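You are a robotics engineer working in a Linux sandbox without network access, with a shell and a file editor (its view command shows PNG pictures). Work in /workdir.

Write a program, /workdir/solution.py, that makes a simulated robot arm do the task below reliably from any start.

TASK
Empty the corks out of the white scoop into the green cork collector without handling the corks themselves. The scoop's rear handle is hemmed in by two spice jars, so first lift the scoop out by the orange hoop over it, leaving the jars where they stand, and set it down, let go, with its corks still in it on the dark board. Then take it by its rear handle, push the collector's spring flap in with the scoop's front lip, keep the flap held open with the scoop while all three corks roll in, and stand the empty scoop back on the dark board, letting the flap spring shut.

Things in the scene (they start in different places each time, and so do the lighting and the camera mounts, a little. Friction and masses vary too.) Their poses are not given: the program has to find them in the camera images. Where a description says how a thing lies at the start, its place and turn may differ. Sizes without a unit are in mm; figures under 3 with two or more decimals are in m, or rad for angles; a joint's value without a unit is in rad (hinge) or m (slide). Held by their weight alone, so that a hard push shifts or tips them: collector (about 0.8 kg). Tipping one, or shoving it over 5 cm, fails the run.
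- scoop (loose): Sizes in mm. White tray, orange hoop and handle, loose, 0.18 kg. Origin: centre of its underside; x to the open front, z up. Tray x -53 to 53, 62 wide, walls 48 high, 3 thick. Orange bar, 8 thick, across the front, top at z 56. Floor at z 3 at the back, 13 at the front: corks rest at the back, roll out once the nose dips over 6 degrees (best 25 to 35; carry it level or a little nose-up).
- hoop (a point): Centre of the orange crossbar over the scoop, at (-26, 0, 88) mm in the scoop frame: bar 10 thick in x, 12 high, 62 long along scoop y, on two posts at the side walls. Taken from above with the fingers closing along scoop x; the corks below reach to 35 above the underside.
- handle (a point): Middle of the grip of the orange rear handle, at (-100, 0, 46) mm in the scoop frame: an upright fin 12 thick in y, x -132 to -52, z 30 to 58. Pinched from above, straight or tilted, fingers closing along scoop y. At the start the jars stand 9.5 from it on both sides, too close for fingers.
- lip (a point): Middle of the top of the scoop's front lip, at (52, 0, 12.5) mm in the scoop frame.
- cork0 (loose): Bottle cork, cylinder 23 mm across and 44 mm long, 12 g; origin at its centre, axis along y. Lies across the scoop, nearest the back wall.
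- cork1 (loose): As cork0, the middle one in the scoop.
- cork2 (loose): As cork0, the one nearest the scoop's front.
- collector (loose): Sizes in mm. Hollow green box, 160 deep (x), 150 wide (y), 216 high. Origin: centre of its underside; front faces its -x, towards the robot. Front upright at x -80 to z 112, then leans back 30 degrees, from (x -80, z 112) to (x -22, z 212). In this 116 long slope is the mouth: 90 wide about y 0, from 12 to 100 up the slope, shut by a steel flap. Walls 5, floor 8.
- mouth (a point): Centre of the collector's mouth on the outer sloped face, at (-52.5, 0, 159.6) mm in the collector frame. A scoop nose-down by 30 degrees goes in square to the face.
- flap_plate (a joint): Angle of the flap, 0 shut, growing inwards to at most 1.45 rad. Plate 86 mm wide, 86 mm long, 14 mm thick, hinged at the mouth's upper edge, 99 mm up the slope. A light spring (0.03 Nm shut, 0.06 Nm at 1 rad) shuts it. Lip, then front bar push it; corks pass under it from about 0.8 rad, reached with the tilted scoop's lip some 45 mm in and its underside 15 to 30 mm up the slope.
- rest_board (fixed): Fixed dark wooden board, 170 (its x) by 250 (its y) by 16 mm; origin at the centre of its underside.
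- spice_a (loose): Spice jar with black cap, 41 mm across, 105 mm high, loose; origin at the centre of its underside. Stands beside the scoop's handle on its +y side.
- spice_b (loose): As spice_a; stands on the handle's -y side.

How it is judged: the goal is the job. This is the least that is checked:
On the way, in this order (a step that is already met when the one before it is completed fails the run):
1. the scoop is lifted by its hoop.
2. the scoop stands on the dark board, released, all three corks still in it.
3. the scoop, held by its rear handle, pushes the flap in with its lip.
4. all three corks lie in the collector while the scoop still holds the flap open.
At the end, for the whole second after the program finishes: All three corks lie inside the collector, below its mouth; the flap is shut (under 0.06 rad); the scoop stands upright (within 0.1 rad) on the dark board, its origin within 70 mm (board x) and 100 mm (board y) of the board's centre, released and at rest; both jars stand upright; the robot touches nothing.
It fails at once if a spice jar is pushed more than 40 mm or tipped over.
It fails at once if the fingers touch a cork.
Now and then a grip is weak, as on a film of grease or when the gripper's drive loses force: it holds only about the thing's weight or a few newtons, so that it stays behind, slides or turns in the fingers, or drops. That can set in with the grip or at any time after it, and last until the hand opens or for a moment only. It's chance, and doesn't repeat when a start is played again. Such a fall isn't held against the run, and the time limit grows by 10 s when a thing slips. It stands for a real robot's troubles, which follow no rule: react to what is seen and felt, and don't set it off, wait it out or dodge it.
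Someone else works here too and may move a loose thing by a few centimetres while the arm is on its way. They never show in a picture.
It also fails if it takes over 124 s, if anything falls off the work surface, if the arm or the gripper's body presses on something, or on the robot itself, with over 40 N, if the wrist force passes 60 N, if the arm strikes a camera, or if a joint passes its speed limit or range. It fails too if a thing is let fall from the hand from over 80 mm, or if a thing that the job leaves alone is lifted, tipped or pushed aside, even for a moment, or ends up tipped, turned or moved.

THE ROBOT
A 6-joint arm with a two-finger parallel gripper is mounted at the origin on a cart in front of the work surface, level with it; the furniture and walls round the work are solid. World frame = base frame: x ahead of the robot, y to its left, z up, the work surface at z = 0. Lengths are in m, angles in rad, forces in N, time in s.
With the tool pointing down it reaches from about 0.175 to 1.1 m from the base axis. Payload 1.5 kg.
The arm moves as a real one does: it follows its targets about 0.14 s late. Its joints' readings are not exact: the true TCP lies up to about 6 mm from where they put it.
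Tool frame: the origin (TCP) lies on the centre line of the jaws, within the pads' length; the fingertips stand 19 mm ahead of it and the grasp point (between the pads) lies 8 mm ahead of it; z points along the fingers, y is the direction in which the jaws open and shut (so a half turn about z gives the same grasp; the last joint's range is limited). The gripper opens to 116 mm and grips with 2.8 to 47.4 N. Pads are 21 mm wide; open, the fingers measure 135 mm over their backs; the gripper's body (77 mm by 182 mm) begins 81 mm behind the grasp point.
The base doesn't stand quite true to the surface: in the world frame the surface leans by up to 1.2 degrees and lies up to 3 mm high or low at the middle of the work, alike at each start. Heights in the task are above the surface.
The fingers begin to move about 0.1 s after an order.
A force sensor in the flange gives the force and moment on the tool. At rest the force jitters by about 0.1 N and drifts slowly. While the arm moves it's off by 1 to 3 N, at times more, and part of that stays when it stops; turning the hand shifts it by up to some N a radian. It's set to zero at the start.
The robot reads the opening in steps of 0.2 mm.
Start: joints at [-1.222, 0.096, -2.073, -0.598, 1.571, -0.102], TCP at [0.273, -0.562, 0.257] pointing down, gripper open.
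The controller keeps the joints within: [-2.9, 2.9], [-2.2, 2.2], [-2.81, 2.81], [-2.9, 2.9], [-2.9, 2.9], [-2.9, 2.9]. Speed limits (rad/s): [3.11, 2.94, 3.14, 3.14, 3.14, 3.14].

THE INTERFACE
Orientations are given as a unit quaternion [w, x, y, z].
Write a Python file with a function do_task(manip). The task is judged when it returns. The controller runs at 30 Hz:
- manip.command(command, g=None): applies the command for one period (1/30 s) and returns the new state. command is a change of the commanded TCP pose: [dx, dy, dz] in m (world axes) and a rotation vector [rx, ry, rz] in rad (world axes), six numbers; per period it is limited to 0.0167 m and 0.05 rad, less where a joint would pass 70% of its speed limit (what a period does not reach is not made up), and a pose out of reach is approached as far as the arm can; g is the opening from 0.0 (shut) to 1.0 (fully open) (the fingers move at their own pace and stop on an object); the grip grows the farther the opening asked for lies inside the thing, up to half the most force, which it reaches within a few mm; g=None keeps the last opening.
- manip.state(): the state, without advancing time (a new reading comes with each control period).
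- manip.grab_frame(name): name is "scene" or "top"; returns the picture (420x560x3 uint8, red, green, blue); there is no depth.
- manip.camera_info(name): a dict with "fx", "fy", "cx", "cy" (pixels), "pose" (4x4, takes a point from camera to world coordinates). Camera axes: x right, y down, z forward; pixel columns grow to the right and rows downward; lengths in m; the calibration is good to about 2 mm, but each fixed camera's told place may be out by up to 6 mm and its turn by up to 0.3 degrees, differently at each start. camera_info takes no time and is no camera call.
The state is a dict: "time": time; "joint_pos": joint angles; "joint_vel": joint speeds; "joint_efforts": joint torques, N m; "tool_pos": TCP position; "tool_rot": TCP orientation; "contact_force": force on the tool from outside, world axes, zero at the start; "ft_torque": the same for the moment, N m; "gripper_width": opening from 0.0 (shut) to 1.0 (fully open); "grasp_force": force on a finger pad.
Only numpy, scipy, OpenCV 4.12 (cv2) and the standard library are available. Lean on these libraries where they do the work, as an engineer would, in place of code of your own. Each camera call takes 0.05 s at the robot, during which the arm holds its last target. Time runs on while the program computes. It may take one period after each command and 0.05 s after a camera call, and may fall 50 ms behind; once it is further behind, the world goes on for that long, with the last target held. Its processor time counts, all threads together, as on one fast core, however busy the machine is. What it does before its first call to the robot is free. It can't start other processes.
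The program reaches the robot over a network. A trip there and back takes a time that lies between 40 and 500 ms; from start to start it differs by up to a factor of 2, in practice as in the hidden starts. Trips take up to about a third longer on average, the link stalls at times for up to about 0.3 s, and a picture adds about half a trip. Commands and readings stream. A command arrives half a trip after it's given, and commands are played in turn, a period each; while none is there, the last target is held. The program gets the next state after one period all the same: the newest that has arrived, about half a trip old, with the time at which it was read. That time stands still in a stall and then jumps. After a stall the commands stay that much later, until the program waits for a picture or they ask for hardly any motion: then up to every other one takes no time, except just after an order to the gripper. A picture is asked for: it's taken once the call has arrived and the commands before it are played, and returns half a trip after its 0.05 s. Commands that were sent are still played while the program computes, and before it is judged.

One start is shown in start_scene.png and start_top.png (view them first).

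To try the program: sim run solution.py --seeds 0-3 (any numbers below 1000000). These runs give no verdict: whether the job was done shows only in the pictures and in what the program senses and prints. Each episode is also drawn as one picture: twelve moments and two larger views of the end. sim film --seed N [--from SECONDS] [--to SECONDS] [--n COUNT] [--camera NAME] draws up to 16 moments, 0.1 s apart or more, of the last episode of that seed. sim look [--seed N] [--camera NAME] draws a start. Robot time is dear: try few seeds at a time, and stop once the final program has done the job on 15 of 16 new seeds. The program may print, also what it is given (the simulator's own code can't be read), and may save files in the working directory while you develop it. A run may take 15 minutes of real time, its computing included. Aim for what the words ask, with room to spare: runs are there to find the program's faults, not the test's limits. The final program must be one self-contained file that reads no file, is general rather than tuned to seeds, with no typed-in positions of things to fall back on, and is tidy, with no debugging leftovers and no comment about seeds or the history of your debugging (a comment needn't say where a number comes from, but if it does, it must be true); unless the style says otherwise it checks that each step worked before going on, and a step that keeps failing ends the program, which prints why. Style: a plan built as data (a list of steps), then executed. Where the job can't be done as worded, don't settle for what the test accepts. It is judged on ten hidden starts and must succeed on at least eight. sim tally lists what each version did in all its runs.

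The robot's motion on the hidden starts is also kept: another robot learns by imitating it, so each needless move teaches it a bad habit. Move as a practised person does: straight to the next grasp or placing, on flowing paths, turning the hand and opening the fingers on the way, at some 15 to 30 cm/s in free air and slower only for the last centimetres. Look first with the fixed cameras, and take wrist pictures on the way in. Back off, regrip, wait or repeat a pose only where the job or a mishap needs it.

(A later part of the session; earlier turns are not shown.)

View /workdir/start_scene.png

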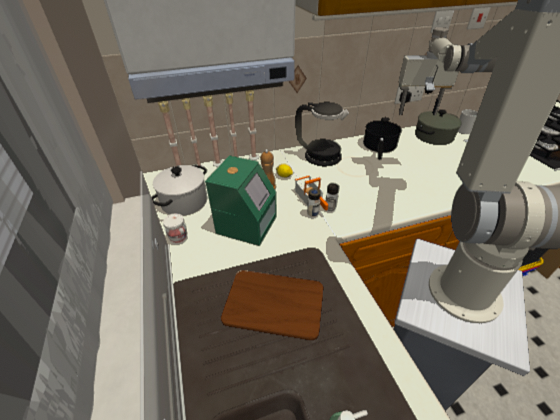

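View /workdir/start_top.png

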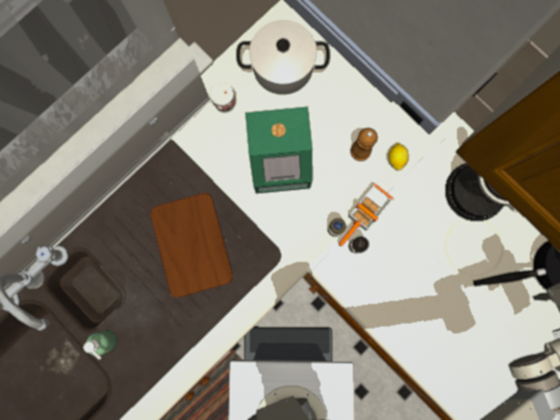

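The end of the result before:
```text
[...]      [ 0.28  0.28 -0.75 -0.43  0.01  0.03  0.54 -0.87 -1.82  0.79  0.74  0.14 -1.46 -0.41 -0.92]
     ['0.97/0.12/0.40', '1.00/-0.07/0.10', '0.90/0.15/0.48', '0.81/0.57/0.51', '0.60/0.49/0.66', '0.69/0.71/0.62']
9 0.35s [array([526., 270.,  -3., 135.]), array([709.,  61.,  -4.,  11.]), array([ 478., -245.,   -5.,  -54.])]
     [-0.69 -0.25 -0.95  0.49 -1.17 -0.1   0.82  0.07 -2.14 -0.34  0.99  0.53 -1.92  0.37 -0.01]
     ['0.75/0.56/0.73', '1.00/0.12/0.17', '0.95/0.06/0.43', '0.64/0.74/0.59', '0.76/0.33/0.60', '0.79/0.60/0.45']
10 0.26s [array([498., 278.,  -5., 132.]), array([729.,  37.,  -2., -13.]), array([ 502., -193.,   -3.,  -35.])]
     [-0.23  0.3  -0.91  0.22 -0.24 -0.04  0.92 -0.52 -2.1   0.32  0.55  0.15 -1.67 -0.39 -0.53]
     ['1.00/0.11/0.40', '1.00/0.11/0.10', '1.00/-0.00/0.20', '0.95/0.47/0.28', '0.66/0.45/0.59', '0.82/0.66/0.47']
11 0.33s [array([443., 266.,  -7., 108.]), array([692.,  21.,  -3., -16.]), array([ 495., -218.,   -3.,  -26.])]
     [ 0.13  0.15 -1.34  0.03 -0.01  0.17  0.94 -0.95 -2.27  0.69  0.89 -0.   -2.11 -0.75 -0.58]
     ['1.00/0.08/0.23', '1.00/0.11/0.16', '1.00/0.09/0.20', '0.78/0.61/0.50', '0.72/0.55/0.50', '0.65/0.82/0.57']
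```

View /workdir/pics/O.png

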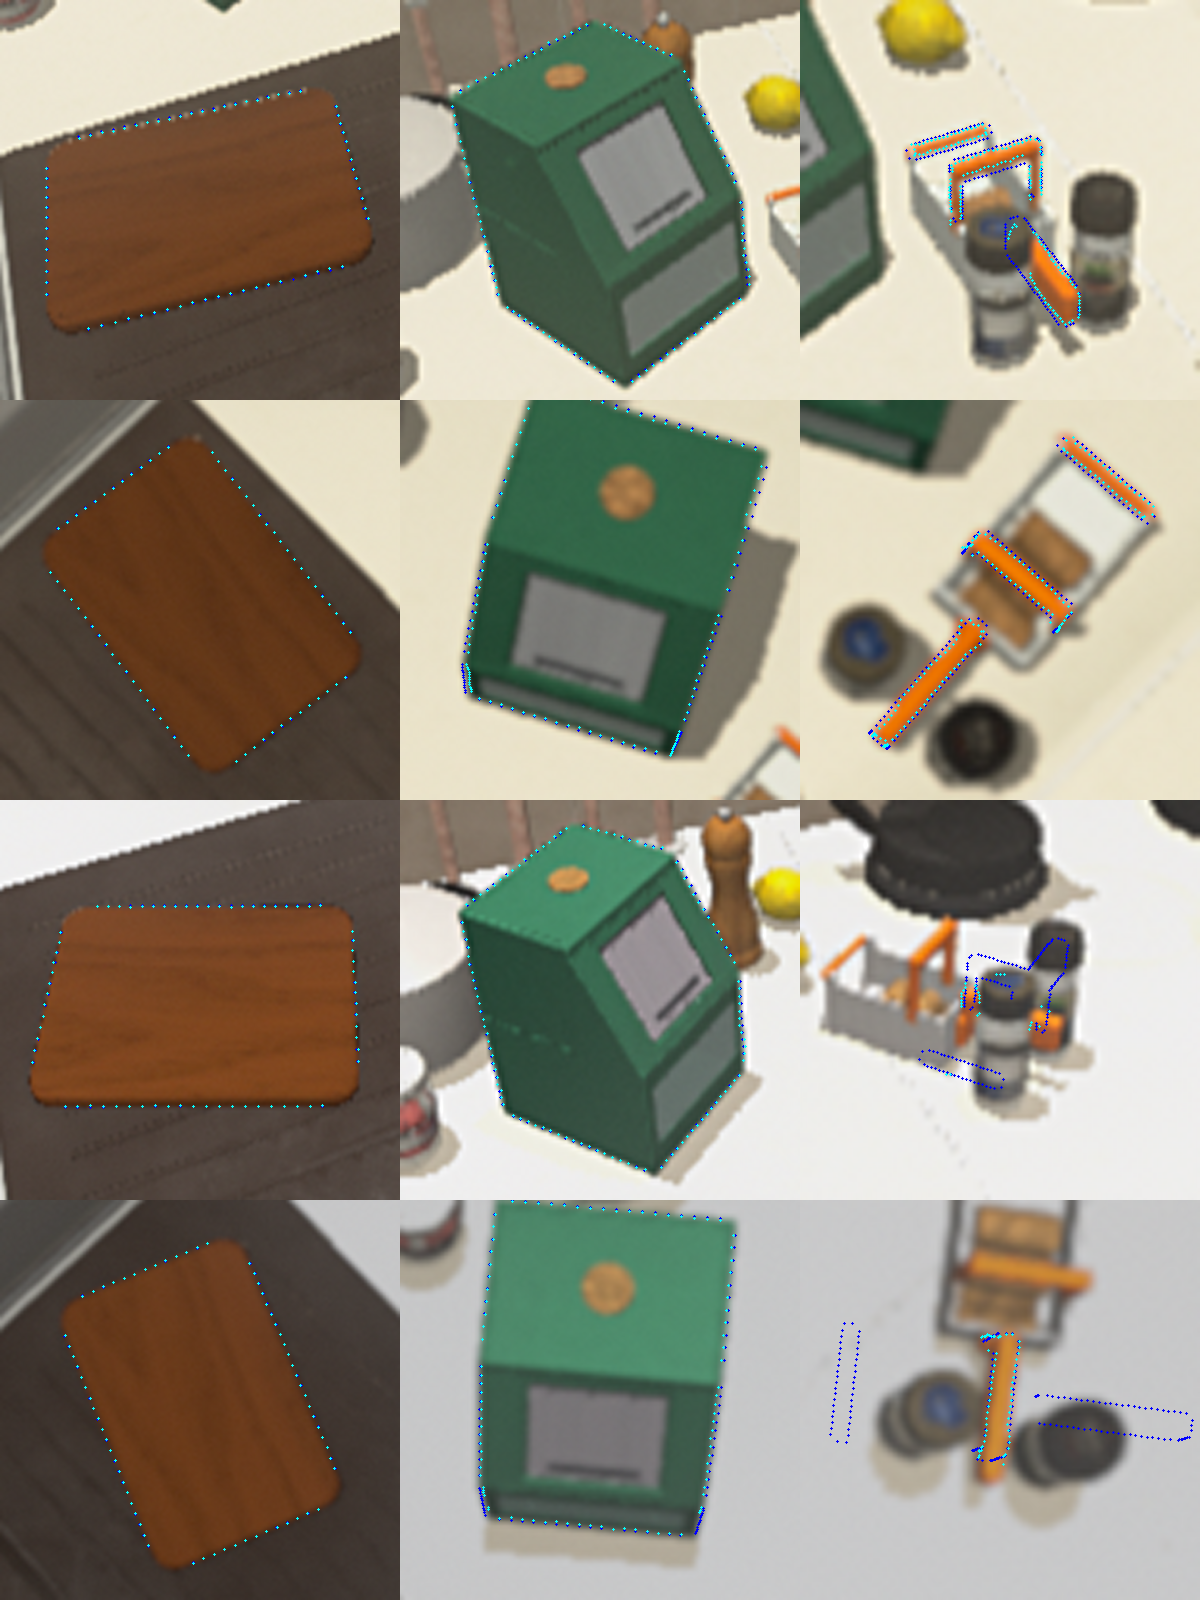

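```bash
cd /workdir; python3 - <<'E'
import pickle,numpy as np
np.set_printoptions(linewidth=200)
for i,r in((6,125),(0,120)):
    d=pickle.load(open(f'data/s{i}.pkl','rb'))
    print(d['top'][r,236:256].T if i==6 else d['top'][r,252:268].T)
d=pickle.load(open(f'data/s6.pkl','rb'))
print(d['top'][225,372:392].T)
print(d['scene'][200,205:225].T)
print(d['scene'][170:190,320].T)
E
```

```text
[[199 199 199 199 199 199 199 199 199 198 183 145  98  75  77  78  79  78  78  79]
 [200 200 200 200 200 199 200 199 200 198 186 160 137 131 137 138 139 138 138 139]
 [201 201 200 201 200 200 200 200 201 199 186 153 116 102 106 107 108 108 107 109]]
[[232 231 232 232 231 232 232 232 228 188 116  57  45  50  51  51]
 [224 224 224 224 224 224 224 225 219 186 134 101  98 102 102 102]
 [199 199 198 200 199 199 199 198 188 158 107  72  69  71  72  72]]
[[ 84  95 102 108 114 114 121 157 192 204 203 200 198 199 200 200 200 201 200 200]
 [ 85  91  95 100 106 101  88 101 128 140 140 157 188 200 201 200 200 201 200 200]
 [ 96  88  84  86  91  88  70  55  52  54  78 136 185 202 202 201 201 202 201 202]]
[[41 42 42 41 41 44 43 42 42 42 43 44 43 43 45 44 43 44 46 46]
 [72 73 73 72 72 74 73 72 72 73 74 74 73 73 73 74 74 73 75 74]
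 [55 56 57 56 56 57 58 57 57 57 58 57 57 57 58 57 57 57 59 58]]
[[ 76 217 247 242 242 243 241 242 242 242 243 236 181 136 151 203 184 149 146 159]
 [ 77 217 252 247 246 245 244 244 244 243 245 236 179 136 136 132 107  97  95  93]
 [ 77 218 255 250 249 246 244 244 243 243 244 235 175 134 128  94  64  73  70  59]]
```

```bash
cd /workdir; cat > te.py <<'E'
import pickle,sys,vision
from vision import *
np.set_printoptions(precision=2,suppress=True,linewidth=200)
for gam in (1,2.2):
  print('gamma',gam)
  X=[];E={}
  for i in (0,1,2,3,4,5,7,8,9,10,11):
    d=pickle.load(open(f'data/s{i}.pkl','rb'))
    V=[View(d[n],d[n+'_i'],d[n+'_i']['pose']) for n in CAMERAS]
    surf,th=first_look(V)
    V=[View(255*(d[n]/255.)**gam,d[n+'_i'],d[n+'_i']['pose']) for n in CAMERAS]
    if gam>1: COLLECTOR.contrast=1;BOARD.contrast=2
    surf,th=survey(V,(BOARD,COLLECTOR,SCOOP),[inv(surf)@T for T in th])
    COLLECTOR.contrast=5;BOARD.contrast=6
    X.append(survey.x[:15])
    if gam>1: COLLECTOR.contrast=1;BOARD.contrast=2
    for m,T,nm in zip((BOARD,COLLECTOR,SCOOP),th,'BCS'):
      for v,cn in zip(V,CAMERAS):
        e=v.match(m,T,2)[0]; r=v.misfit(e,T)
        for p,q in zip(e[0],r):
            al=m.edges[np.abs(m.edges[:,0]-p).sum(1).argmin(),1]
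            k=tuple((np.round((p-al*(p@al))*1e3)+0).tolist())+('xyz'[np.abs(al).argmax()],)
            E.setdefault((nm,cn,k),[]).append(q)
    COLLECTOR.contrast=5;BOARD.contrast=6
  print(np.mean(X,0),np.std(X,0),sep='\n')
  for k in sorted(E):
    if len(E[k])>30: print(k,len(E[k]),'%.2f %.2f'%(np.median(E[k]),np.std(E[k])))
E
OMP_NUM_THREADS=1 python3 te.py
```

```text
gamma 1
[-0.16 -0.09 -1.22  0.25 -0.24  0.11  0.87 -0.53 -1.95  0.34  0.79  0.05 -1.91 -0.45 -0.6 ]
[0.38 0.42 0.44 0.48 0.49 0.29 0.27 0.45 0.34 0.55 0.3  0.33 0.33 0.32 0.38]
('B', 'scene', (-85.0, 0.0, 16.0, 'y')) 231 0.33 0.39
('B', 'scene', (0.0, -125.0, 16.0, 'x')) 143 -0.18 0.14
('B', 'scene', (0.0, 125.0, 0.0, 'x')) 65 -0.22 0.19
('B', 'scene', (0.0, 125.0, 16.0, 'x')) 78 -0.21 0.16
('B', 'scene', (85.0, 0.0, 0.0, 'y')) 221 0.33 0.50
('B', 'top', (-85.0, 0.0, 0.0, 'y')) 168 0.18 0.16
('B', 'top', (-85.0, 0.0, 16.0, 'y')) 63 0.11 0.15
('B', 'top', (0.0, -125.0, 16.0, 'x')) 143 0.02 0.14
('B', 'top', (0.0, 125.0, 0.0, 'x')) 143 0.05 0.13
('B', 'top', (85.0, 0.0, 16.0, 'y')) 231 0.12 0.13
('C', 'scene', (-109.0, -75.0, 63.0, 'z')) 141 0.18 0.37
('C', 'scene', (-80.0, -75.0, 0.0, 'z')) 122 0.02 0.57
('C', 'scene', (-80.0, 0.0, 0.0, 'y')) 169 0.01 0.32
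('C', 'scene', (0.0, -75.0, 216.0, 'x')) 121 0.14 0.33
('C', 'scene', (0.0, 75.0, 0.0, 'x')) 198 0.09 0.25
('C', 'scene', (80.0, 0.0, 216.0, 'y')) 174 0.03 0.27
('C', 'scene', (80.0, 75.0, 0.0, 'z')) 249 0.14 0.33
('C', 'top', (-109.0, -75.0, 63.0, 'z')) 134 0.81 0.46
('C', 'top', (-109.0, 75.0, 63.0, 'z')) 140 0.43 0.33
('C', 'top', (-80.0, -75.0, 0.0, 'z')) 116 0.56 0.55
('C', 'top', (-80.0, 0.0, 0.0, 'y')) 186 0.22 0.31
('C', 'top', (-80.0, 75.0, 0.0, 'z')) 114 1.07 0.70
('C', 'top', (0.0, -75.0, 216.0, 'x')) 109 0.88 0.32
('C', 'top', (0.0, 75.0, 216.0, 'x')) 108 0.29 0.29
('C', 'top', (80.0, 0.0, 216.0, 'y')) 153 0.54 0.42
('S', 'scene', (-132.0, -6.0, 0.0, 'z')) 88 0.11 0.24
('S', 'scene', (-132.0, 0.0, 30.0, 'y')) 33 0.39 0.29
('S', 'scene', (-31.0, -31.0, 0.0, 'z')) 142 0.09 0.38
('S', 'scene', (-31.0, 0.0, 82.0, 'y')) 150 1.32 0.28
('S', 'scene', (-31.0, 27.0, 0.0, 'z')) 66 0.19 0.42
('S', 'scene', (-21.0, -27.0, 0.0, 'z')) 66 0.23 0.25
('S', 'scene', (-21.0, 0.0, 94.0, 'y')) 188 0.53 0.21
('S', 'scene', (-21.0, 31.0, 0.0, 'z')) 138 0.22 0.69
('S', 'scene', (0.0, -6.0, 58.0, 'x')) 206 0.30 0.59
('S', 'scene', (0.0, 6.0, 30.0, 'x')) 124 0.94 0.59
('S', 'scene', (0.0, 31.0, 48.0, 'x')) 31 0.20 1.02
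('S', 'scene', (45.0, 0.0, 48.0, 'y')) 186 0.90 0.20
('S', 'scene', (53.0, 0.0, 56.0, 'y')) 209 0.21 0.18
('S', 'top', (-132.0, -6.0, 0.0, 'z')) 81 0.71 0.39
('S', 'top', (-132.0, 0.0, 30.0, 'y')) 33 0.69 0.35
('S', 'top', (-31.0, -31.0, 0.0, 'z')) 120 1.06 0.60
('S', 'top', (-31.0, 0.0, 82.0, 'y')) 179 0.24 0.19
('S', 'top', (-31.0, 27.0, 0.0, 'z')) 52 -0.06 0.53
('S', 'top', (-21.0, 0.0, 94.0, 'y')) 209 0.66 0.28
('S', 'top', (-21.0, 31.0, 0.0, 'z')) 129 1.16 0.50
('S', 'top', (0.0, -6.0, 58.0, 'x')) 259 0.36 0.51
('S', 'top', (0.0, 6.0, 30.0, 'x')) 240 1.20 0.72
('S', 'top', (45.0, 0.0, 48.0, 'y')) 209 0.55 0.23
('S', 'top', (53.0, 0.0, 56.0, 'y')) 209 0.61 0.25
gamma 2.2
[-0.16 -0.07 -0.74  0.11  0.03 -0.12  0.54 -0.17 -0.46  0.24  0.28  0.01 -0.67 -0.74 -0.56]
[0.39 0.46 0.5  0.5  0.51 0.21 0.25 0.46 0.47 0.62 0.36 0.3  0.51 0.31 0.25]
('B', 'scene', (-85.0, 0.0, 16.0, 'y')) 217 0.16 0.64
('B', 'scene', (0.0, -125.0, 16.0, 'x')) 143 0.22 0.23
('B', 'scene', (0.0, 125.0, 0.0, 'x')) 65 0.15 0.15
('B', 'scene', (0.0, 125.0, 16.0, 'x')) 78 0.08 0.16
('B', 'scene', (85.0, 0.0, 0.0, 'y')) 93 0.60 0.42
('B', 'top', (-85.0, 0.0, 0.0, 'y')) 168 1.22 0.40
('B', 'top', (-85.0, 0.0, 16.0, 'y')) 63 0.57 0.16
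('B', 'top', (0.0, -125.0, 16.0, 'x')) 143 0.31 0.28
('B', 'top', (0.0, 125.0, 0.0, 'x')) 143 0.84 0.35
('B', 'top', (85.0, 0.0, 16.0, 'y')) 231 0.20 0.21
('C', 'scene', (-109.0, -75.0, 63.0, 'z')) 144 -0.13 0.30
('C', 'scene', (-80.0, -75.0, 0.0, 'z')) 118 -0.23 0.47
('C', 'scene', (-80.0, 0.0, 0.0, 'y')) 174 -0.17 0.32
('C', 'scene', (0.0, -75.0, 216.0, 'x')) 121 -0.03 0.26
('C', 'scene', (0.0, 75.0, 0.0, 'x')) 198 -0.12 0.24
('C', 'scene', (80.0, 0.0, 216.0, 'y')) 176 -0.21 0.27
('C', 'scene', (80.0, 75.0, 0.0, 'z')) 252 -0.04 0.38
('C', 'top', (-109.0, -75.0, 63.0, 'z')) 140 -0.08 0.42
('C', 'top', (-109.0, 75.0, 63.0, 'z')) 140 -0.27 0.40
('C', 'top', (-80.0, -75.0, 0.0, 'z')) 119 -0.29 0.51
('C', 'top', (-80.0, 0.0, 0.0, 'y')) 183 0.04 0.78
('C', 'top', (-80.0, 75.0, 0.0, 'z')) 113 0.07 0.68
('C', 'top', (0.0, -75.0, 216.0, 'x')) 110 0.03 0.25
('C', 'top', (0.0, 75.0, 216.0, 'x')) 110 -0.04 0.49
('C', 'top', (80.0, 0.0, 216.0, 'y')) 177 -0.09 0.41
('S', 'scene', (-132.0, -6.0, 0.0, 'z')) 88 0.30 0.28
('S', 'scene', (-31.0, -31.0, 0.0, 'z')) 134 -0.08 0.66
('S', 'scene', (-31.0, 0.0, 82.0, 'y')) 114 1.65 0.30
('S', 'scene', (-31.0, 27.0, 0.0, 'z')) 61 -0.00 0.90
('S', 'scene', (-21.0, -27.0, 0.0, 'z')) 63 0.23 0.78
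('S', 'scene', (-21.0, 0.0, 94.0, 'y')) 187 0.34 0.17
('S', 'scene', (-21.0, 31.0, 0.0, 'z')) 127 0.16 0.94
('S', 'scene', (0.0, -6.0, 58.0, 'x')) 184 0.30 0.52
('S', 'scene', (0.0, 6.0, 30.0, 'x')) 84 0.56 1.10
('S', 'scene', (45.0, 0.0, 48.0, 'y')) 186 0.75 0.21
('S', 'scene', (53.0, 0.0, 56.0, 'y')) 209 0.18 0.14
('S', 'top', (-132.0, -6.0, 0.0, 'z')) 72 0.70 0.24
('S', 'top', (-52.0, 0.0, 58.0, 'y')) 32 1.20 0.26
('S', 'top', (-52.0, 6.0, 0.0, 'z')) 35 1.24 0.23
('S', 'top', (-31.0, -31.0, 0.0, 'z')) 97 1.29 0.75
('S', 'top', (-31.0, 0.0, 82.0, 'y')) 179 0.46 0.23
('S', 'top', (-31.0, 27.0, 0.0, 'z')) 37 -0.04 0.63
('S', 'top', (-21.0, 0.0, 94.0, 'y')) 209 0.56 0.39
('S', 'top', (-21.0, 31.0, 0.0, 'z')) 127 0.42 0.43
('S', 'top', (0.0, -6.0, 58.0, 'x')) 237 0.21 0.39
('S', 'top', (0.0, 6.0, 30.0, 'x')) 214 1.13 0.44
('S', 'top', (45.0, 0.0, 48.0, 'y')) 209 0.32 0.27
('S', 'top', (53.0, 0.0, 56.0, 'y')) 209 0.46 0.24
```

```bash
cd /workdir; python3 - <<'E'
s=open('vision.py').read()
s=s.replace('''class Model:
    """A thing whose painted parts stand out in one linear mix of red, green and blue."""

    def __init__(self, painted, plain, mix, contrast, step, margin):
        self.painted, self.plain, self.contrast = painted, plain, contrast
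''','''def bar(x, y, z, bevel):
    """A box with its four long edges bevelled, as rounded bars look in the pictures."""
    limits = np.array([x, y, z], float)
    corners = []
    for axis in np.argsort(np.ptp(limits, axis=1))[:2]:
        slim = limits.copy()
        slim[axis] += (bevel, -bevel)
        corners += itertools.product(*slim)
    return Solid(corners)


class Model:
    """A thing whose painted parts stand out in one mix of red, green and blue."""

    def __init__(self, painted, plain, mix, gamma, contrast, step, margin):
        self.painted, self.plain, self.contrast = painted, plain, contrast
        self.curve = (255 * np.linspace(0, 1, 256) ** gamma).astype(np.float32)
''')
s=s.replace('''[box((-132, -52), (-6, 6), (30, 58)), box((-31, -21), (-31, 31), (82, 94)),
             box((45, 53), (-31, 31), (48, 56)),
             box((-31, -21), (27, 31), (48, 82)), box((-31, -21), (-31, -27), (48, 82))],''',
'''[bar((-131, -52), (-6, 6), (31, 58), 3.5), bar((-31, -21), (-31, 31), (84, 94), 3),
             bar((46, 54), (-31, 31), (48, 56), 2.5),
             bar((-30, -22), (26, 32), (48, 86), 2), bar((-30, -22), (-32, -26), (48, 86), 2)],''')
s=s.replace("mix=(1, 0, -1), contrast=14","mix=(1, 0, -1), gamma=1, contrast=14").replace("mix=(-1, 1, 0), contrast=5","mix=(-1, 1, 0), gamma=2, contrast=1.5").replace("mix=(1, -1, 0), contrast=6","mix=(1, -1, 0), gamma=1, contrast=6")
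s=s.replace("self.image, self.pose = image.astype(np.float32), camera_pose","self.image, self.pose, self.tints = image, camera_pose, {}")
s=s.replace("        return cv2.transform(self.image, model.mix)","""        if model not in self.tints:
            self.tints[model] = cv2.transform(cv2.LUT(self.image, model.curve), model.mix)
        return self.tints[model]""")
s=s.replace("""        point, along, out = point[keep]""","""        keep &= np.abs(((point - eye) * along).sum(1)) < 0.9 * np.linalg.norm(eye)
        point, along, out = point[keep]""")
s=s.replace("blob_pose(top, COLLECTOR, 18,","blob_pose(top, COLLECTOR, 5,")
s=s.replace("for reach in (5, 3, 2):","for reach in (5, 3, 2, 1.5):")
open('vision.py','w').write(s)
s=open('te.py').read()
s=s.replace("(1,2.2)","(1,)").replace("(0,1,2,3,4,5,7,8,9,10,11)","range(12)")
s='\n'.join(l for l in s.split('\n') if 'contrast' not in l and '255*' not in l and 'inv(surf)' not in l)
open('te.py','w').write(s)
E
export OMP_NUM_THREADS=1; python3 tv.py; python3 te.py
```

View /workdir/pics/O.png

```text
0 0.28s [array([550., 301.,  -3., 128.]), array([703.,  10.,  -1., -17.]), array([559., -99.,  -1., -41.])]
     [-0.82  0.08 -0.75  0.45 -0.92 -0.16  0.89  0.36 -0.9  -0.63  0.48  0.36 -0.86 -0.37 -0.19]
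     ['1.00/0.22/0.28', '1.00/0.25/0.13', '1.00/-0.10/0.22', '1.00/0.04/0.17', '0.90/0.13/0.28', '0.92/0.39/0.37']
1 0.25s [array([486., 264.,  -5., 117.]), array([711.,  69.,  -3.,  16.]), array([ 506., -265.,   -1.,  -22.])]
     [ 0.07  0.2  -1.82  0.09  0.15 -0.04  1.31 -0.9  -1.16  1.06  1.12  0.06 -1.53 -0.63  0.06]
     ['0.99/0.28/0.29', '0.99/0.16/0.15', '1.00/0.04/0.24', '1.00/0.03/0.13', '0.77/-0.07/0.45', '0.78/0.58/0.56']
2 0.26s [array([492., 329.,  -5., 105.]), array([691.,  29.,  -2., -14.]), array([ 467., -211.,   -3.,  -47.])]
     [-0.46 -1.22 -1.38  1.05 -0.39  0.09  0.44  0.2  -0.75 -0.48  0.36 -0.02 -1.69 -0.46 -0.82]
     ['1.00/0.22/0.17', '1.00/0.25/0.21', '0.99/-0.09/0.21', '1.00/0.03/0.17', '0.85/0.11/0.18', '0.83/0.38/0.55']
3 0.31s [array([490., 327.,  -6., 109.]), array([701.,  42.,  -2.,   3.]), array([ 562., -242.,    1.,  -18.])]
     [ 0.2   0.12 -0.18 -0.16  0.02  0.07  0.1  -0.46 -1.61  0.46 -0.02  0.08 -1.12 -1.05 -0.21]
     ['0.96/0.36/0.43', '1.00/0.24/0.18', '1.00/-0.08/0.21', '1.00/0.09/0.17', '0.80/-0.11/0.48', '0.78/0.50/0.63']
4 0.28s [array([525., 294.,  -5., 109.]), array([111.,  71.,   1.,  -0.]), array([ 535., -196.,   -0.,  -27.])]
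     [ 0.02  0.76 -0.26 -0.78  0.48  0.65  0.61 -0.54 -1.37  0.56  0.55 -0.77 -0.69 -0.9   0.72]
     ['0.99/0.27/0.38', '1.00/0.17/0.12', '0.19/-0.19/1.09', '0.19/0.09/1.09', '0.76/0.04/0.46', '0.80/0.50/0.67']
5 0.25s [array([498., 294.,  -5., 105.]), array([128., -53.,   0.,  12.]), array([ 458., -148.,   -0.,  -34.])]
     [ 0.14  0.46 -0.58 -0.5   0.59  0.43  0.59 -0.65 -1.21  0.67  0.47 -0.59 -0.86 -1.04  0.36]
     ['0.97/0.28/0.47', '1.00/0.15/0.13', '0.16/-0.11/1.28', '0.24/-0.09/0.76', '0.77/0.15/0.52', '0.83/0.46/0.43']
6 0.23s [array([501., 336.,  -3., 115.]), array([714.,  24.,  -0.,  -4.]), array([ 524., -267.,    0.,  -18.])]
     [ 0.24  0.51 -0.02 -0.21 -0.09 -0.44  0.22 -0.48 -1.1   0.53 -0.06  0.55 -0.51 -0.45 -0.5 ]
     ['1.00/0.26/0.23', '1.00/0.20/0.12', '1.00/-0.12/0.21', '1.00/0.02/0.23', '0.37/-0.42/0.66', '0.26/0.40/0.69']
7 0.24s [array([466., 317.,  -5., 131.]), array([700.,  48.,  -2.,  -9.]), array([ 496., -209.,   -0.,  -32.])]
     [-0.56 -0.3  -0.42  0.41 -0.76 -0.29  0.42  0.28 -1.13 -0.4   0.13  0.47 -1.07 -0.77 -0.31]
     ['0.82/0.34/0.52', '1.00/0.12/0.09', '1.00/-0.12/0.27', '0.77/0.23/0.51', '0.75/0.09/0.49', '0.79/0.49/0.56']
8 0.23s [array([548., 294.,  -2., 116.]), array([109.,  71.,  -2.,  -0.]), array([ 457., -213.,    0.,  -37.])]
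     [ 0.24  0.27 -0.19 -0.8   0.12 -0.21  0.16 -0.53 -1.08  0.8   0.5   0.14 -0.71 -0.53 -0.15]
     ['0.97/0.23/0.29', '1.00/0.01/0.08', '0.27/0.22/1.07', '0.20/0.42/0.75', '0.77/0.07/0.45', '0.79/0.48/0.64']
9 0.24s [array([522., 273.,  -2., 135.]), array([704.,  65.,  -1.,   9.]), array([ 475., -238.,   -0.,  -53.])]
     [-0.99 -0.07 -0.29  0.41 -0.62 -0.17  0.55  0.7  -0.76 -0.68  0.13  0.04 -0.59 -0.33 -0.02]
     ['0.97/0.43/0.47', '1.00/0.24/0.16', '0.99/-0.14/0.36', '0.87/-0.23/0.61', '0.88/0.16/0.36', '0.95/0.42/0.37']
10 0.23s [array([497., 279.,  -3., 132.]), array([726.,  39.,  -2., -12.]), array([ 501., -191.,   -2.,  -35.])]
     [-0.24  0.39 -0.5   0.01 -0.15 -0.06  0.69 -0.33 -1.71  0.25  0.38  0.07 -1.18 -0.33 -0.38]
     ['1.00/0.20/0.30', '1.00/0.17/0.10', '1.00/-0.06/0.17', '1.00/0.14/0.16', '0.77/-0.01/0.41', '0.97/0.39/0.35']
11 0.24s [array([442., 268.,  -4., 108.]), array([688.,  24.,  -2., -16.]), array([ 492., -213.,    0.,  -27.])]
     [ 0.25  0.31 -0.45 -0.32 -0.05  0.33  0.37 -0.67 -1.26  0.49  0.49 -0.03 -0.94 -0.8   0.28]
     ['1.00/0.31/0.22', '1.00/0.27/0.19', '0.99/-0.09/0.21', '1.00/-0.05/0.23', '0.82/0.10/0.31', '0.80/0.48/0.54']
gamma 1
[-0.16  0.12 -0.57 -0.03 -0.14  0.02  0.53 -0.25 -1.17  0.22  0.38  0.03 -0.98 -0.64 -0.1 ]
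[0.42 0.49 0.51 0.52 0.45 0.3  0.32 0.48 0.28 0.58 0.3  0.37 0.35 0.26 0.4 ]
('B', 'scene', (-85.0, 0.0, 16.0, 'y')) 252 0.42 0.24
('B', 'scene', (0.0, -125.0, 16.0, 'x')) 156 -0.01 0.15
('B', 'scene', (0.0, 125.0, 0.0, 'x')) 65 -0.02 0.18
('B', 'scene', (0.0, 125.0, 16.0, 'x')) 91 0.03 0.16
('B', 'scene', (85.0, 0.0, 0.0, 'y')) 215 0.39 0.42
('B', 'top', (-85.0, 0.0, 0.0, 'y')) 189 0.28 0.19
('B', 'top', (-85.0, 0.0, 16.0, 'y')) 63 0.18 0.15
('B', 'top', (0.0, -125.0, 16.0, 'x')) 156 0.11 0.12
('B', 'top', (0.0, 125.0, 0.0, 'x')) 156 0.11 0.15
('B', 'top', (85.0, 0.0, 16.0, 'y')) 252 0.17 0.11
('C', 'scene', (-109.0, -75.0, 63.0, 'z')) 142 -0.08 0.45
('C', 'scene', (-80.0, -75.0, 0.0, 'z')) 107 -0.11 0.44
('C', 'scene', (-80.0, 0.0, 0.0, 'y')) 153 -0.11 0.18
('C', 'scene', (0.0, -75.0, 216.0, 'x')) 114 0.00 0.48
('C', 'scene', (0.0, 75.0, 0.0, 'x')) 171 -0.10 0.21
('C', 'scene', (80.0, -75.0, 0.0, 'z')) 32 0.17 1.26
('C', 'scene', (80.0, 0.0, 216.0, 'y')) 153 -0.14 0.19
('C', 'scene', (80.0, 75.0, 0.0, 'z')) 225 -0.01 0.23
('C', 'top', (-109.0, -75.0, 63.0, 'z')) 140 -0.03 0.41
('C', 'top', (-109.0, 75.0, 63.0, 'z')) 139 0.05 0.54
('C', 'top', (-80.0, 0.0, 0.0, 'y')) 148 0.17 0.41
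('C', 'top', (0.0, -75.0, 216.0, 'x')) 106 0.06 0.37
('C', 'top', (0.0, 75.0, 216.0, 'x')) 96 0.01 0.46
('C', 'top', (80.0, 0.0, 216.0, 'y')) 153 0.03 0.18
('C', 'top', (80.0, 75.0, 0.0, 'z')) 32 -0.09 0.36
('S', 'scene', (-131.0, -6.0, 0.0, 'z')) 55 0.17 0.21
('S', 'scene', (-31.0, 0.0, 87.0, 'y')) 42 0.15 0.63
('S', 'scene', (-30.0, -30.0, 0.0, 'z')) 43 -0.22 0.39
('S', 'scene', (-28.0, -32.0, 0.0, 'z')) 75 -0.07 0.34
('S', 'scene', (-28.0, 0.0, 84.0, 'y')) 119 0.20 0.19
('S', 'scene', (-28.0, 26.0, 0.0, 'z')) 67 -0.01 0.47
('S', 'scene', (-24.0, -26.0, 0.0, 'z')) 68 -0.09 0.18
('S', 'scene', (-24.0, 0.0, 94.0, 'y')) 160 0.14 0.16
('S', 'scene', (-24.0, 32.0, 0.0, 'z')) 95 -0.05 0.59
('S', 'scene', (-21.0, 0.0, 91.0, 'y')) 38 0.18 0.20
('S', 'scene', (0.0, -6.0, 54.0, 'x')) 173 0.02 0.53
('S', 'scene', (0.0, -2.0, 58.0, 'x')) 50 -0.28 0.62
('S', 'scene', (0.0, 2.0, 31.0, 'x')) 37 -0.36 0.78
('S', 'scene', (0.0, 6.0, 34.0, 'x')) 97 0.00 0.60
('S', 'scene', (46.0, 0.0, 50.0, 'y')) 49 0.09 0.36
('S', 'scene', (48.0, 0.0, 48.0, 'y')) 159 0.16 0.16
('S', 'scene', (52.0, 0.0, 56.0, 'y')) 190 0.12 0.15
('S', 'top', (-31.0, 0.0, 87.0, 'y')) 181 0.21 0.20
('S', 'top', (-21.0, 0.0, 91.0, 'y')) 215 0.16 0.24
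('S', 'top', (0.0, -6.0, 54.0, 'x')) 261 0.13 0.30
('S', 'top', (0.0, 6.0, 34.0, 'x')) 244 1.42 0.65
('S', 'top', (46.0, 0.0, 50.0, 'y')) 209 0.23 0.15
('S', 'top', (54.0, 0.0, 54.0, 'y')) 217 0.54 0.17
```

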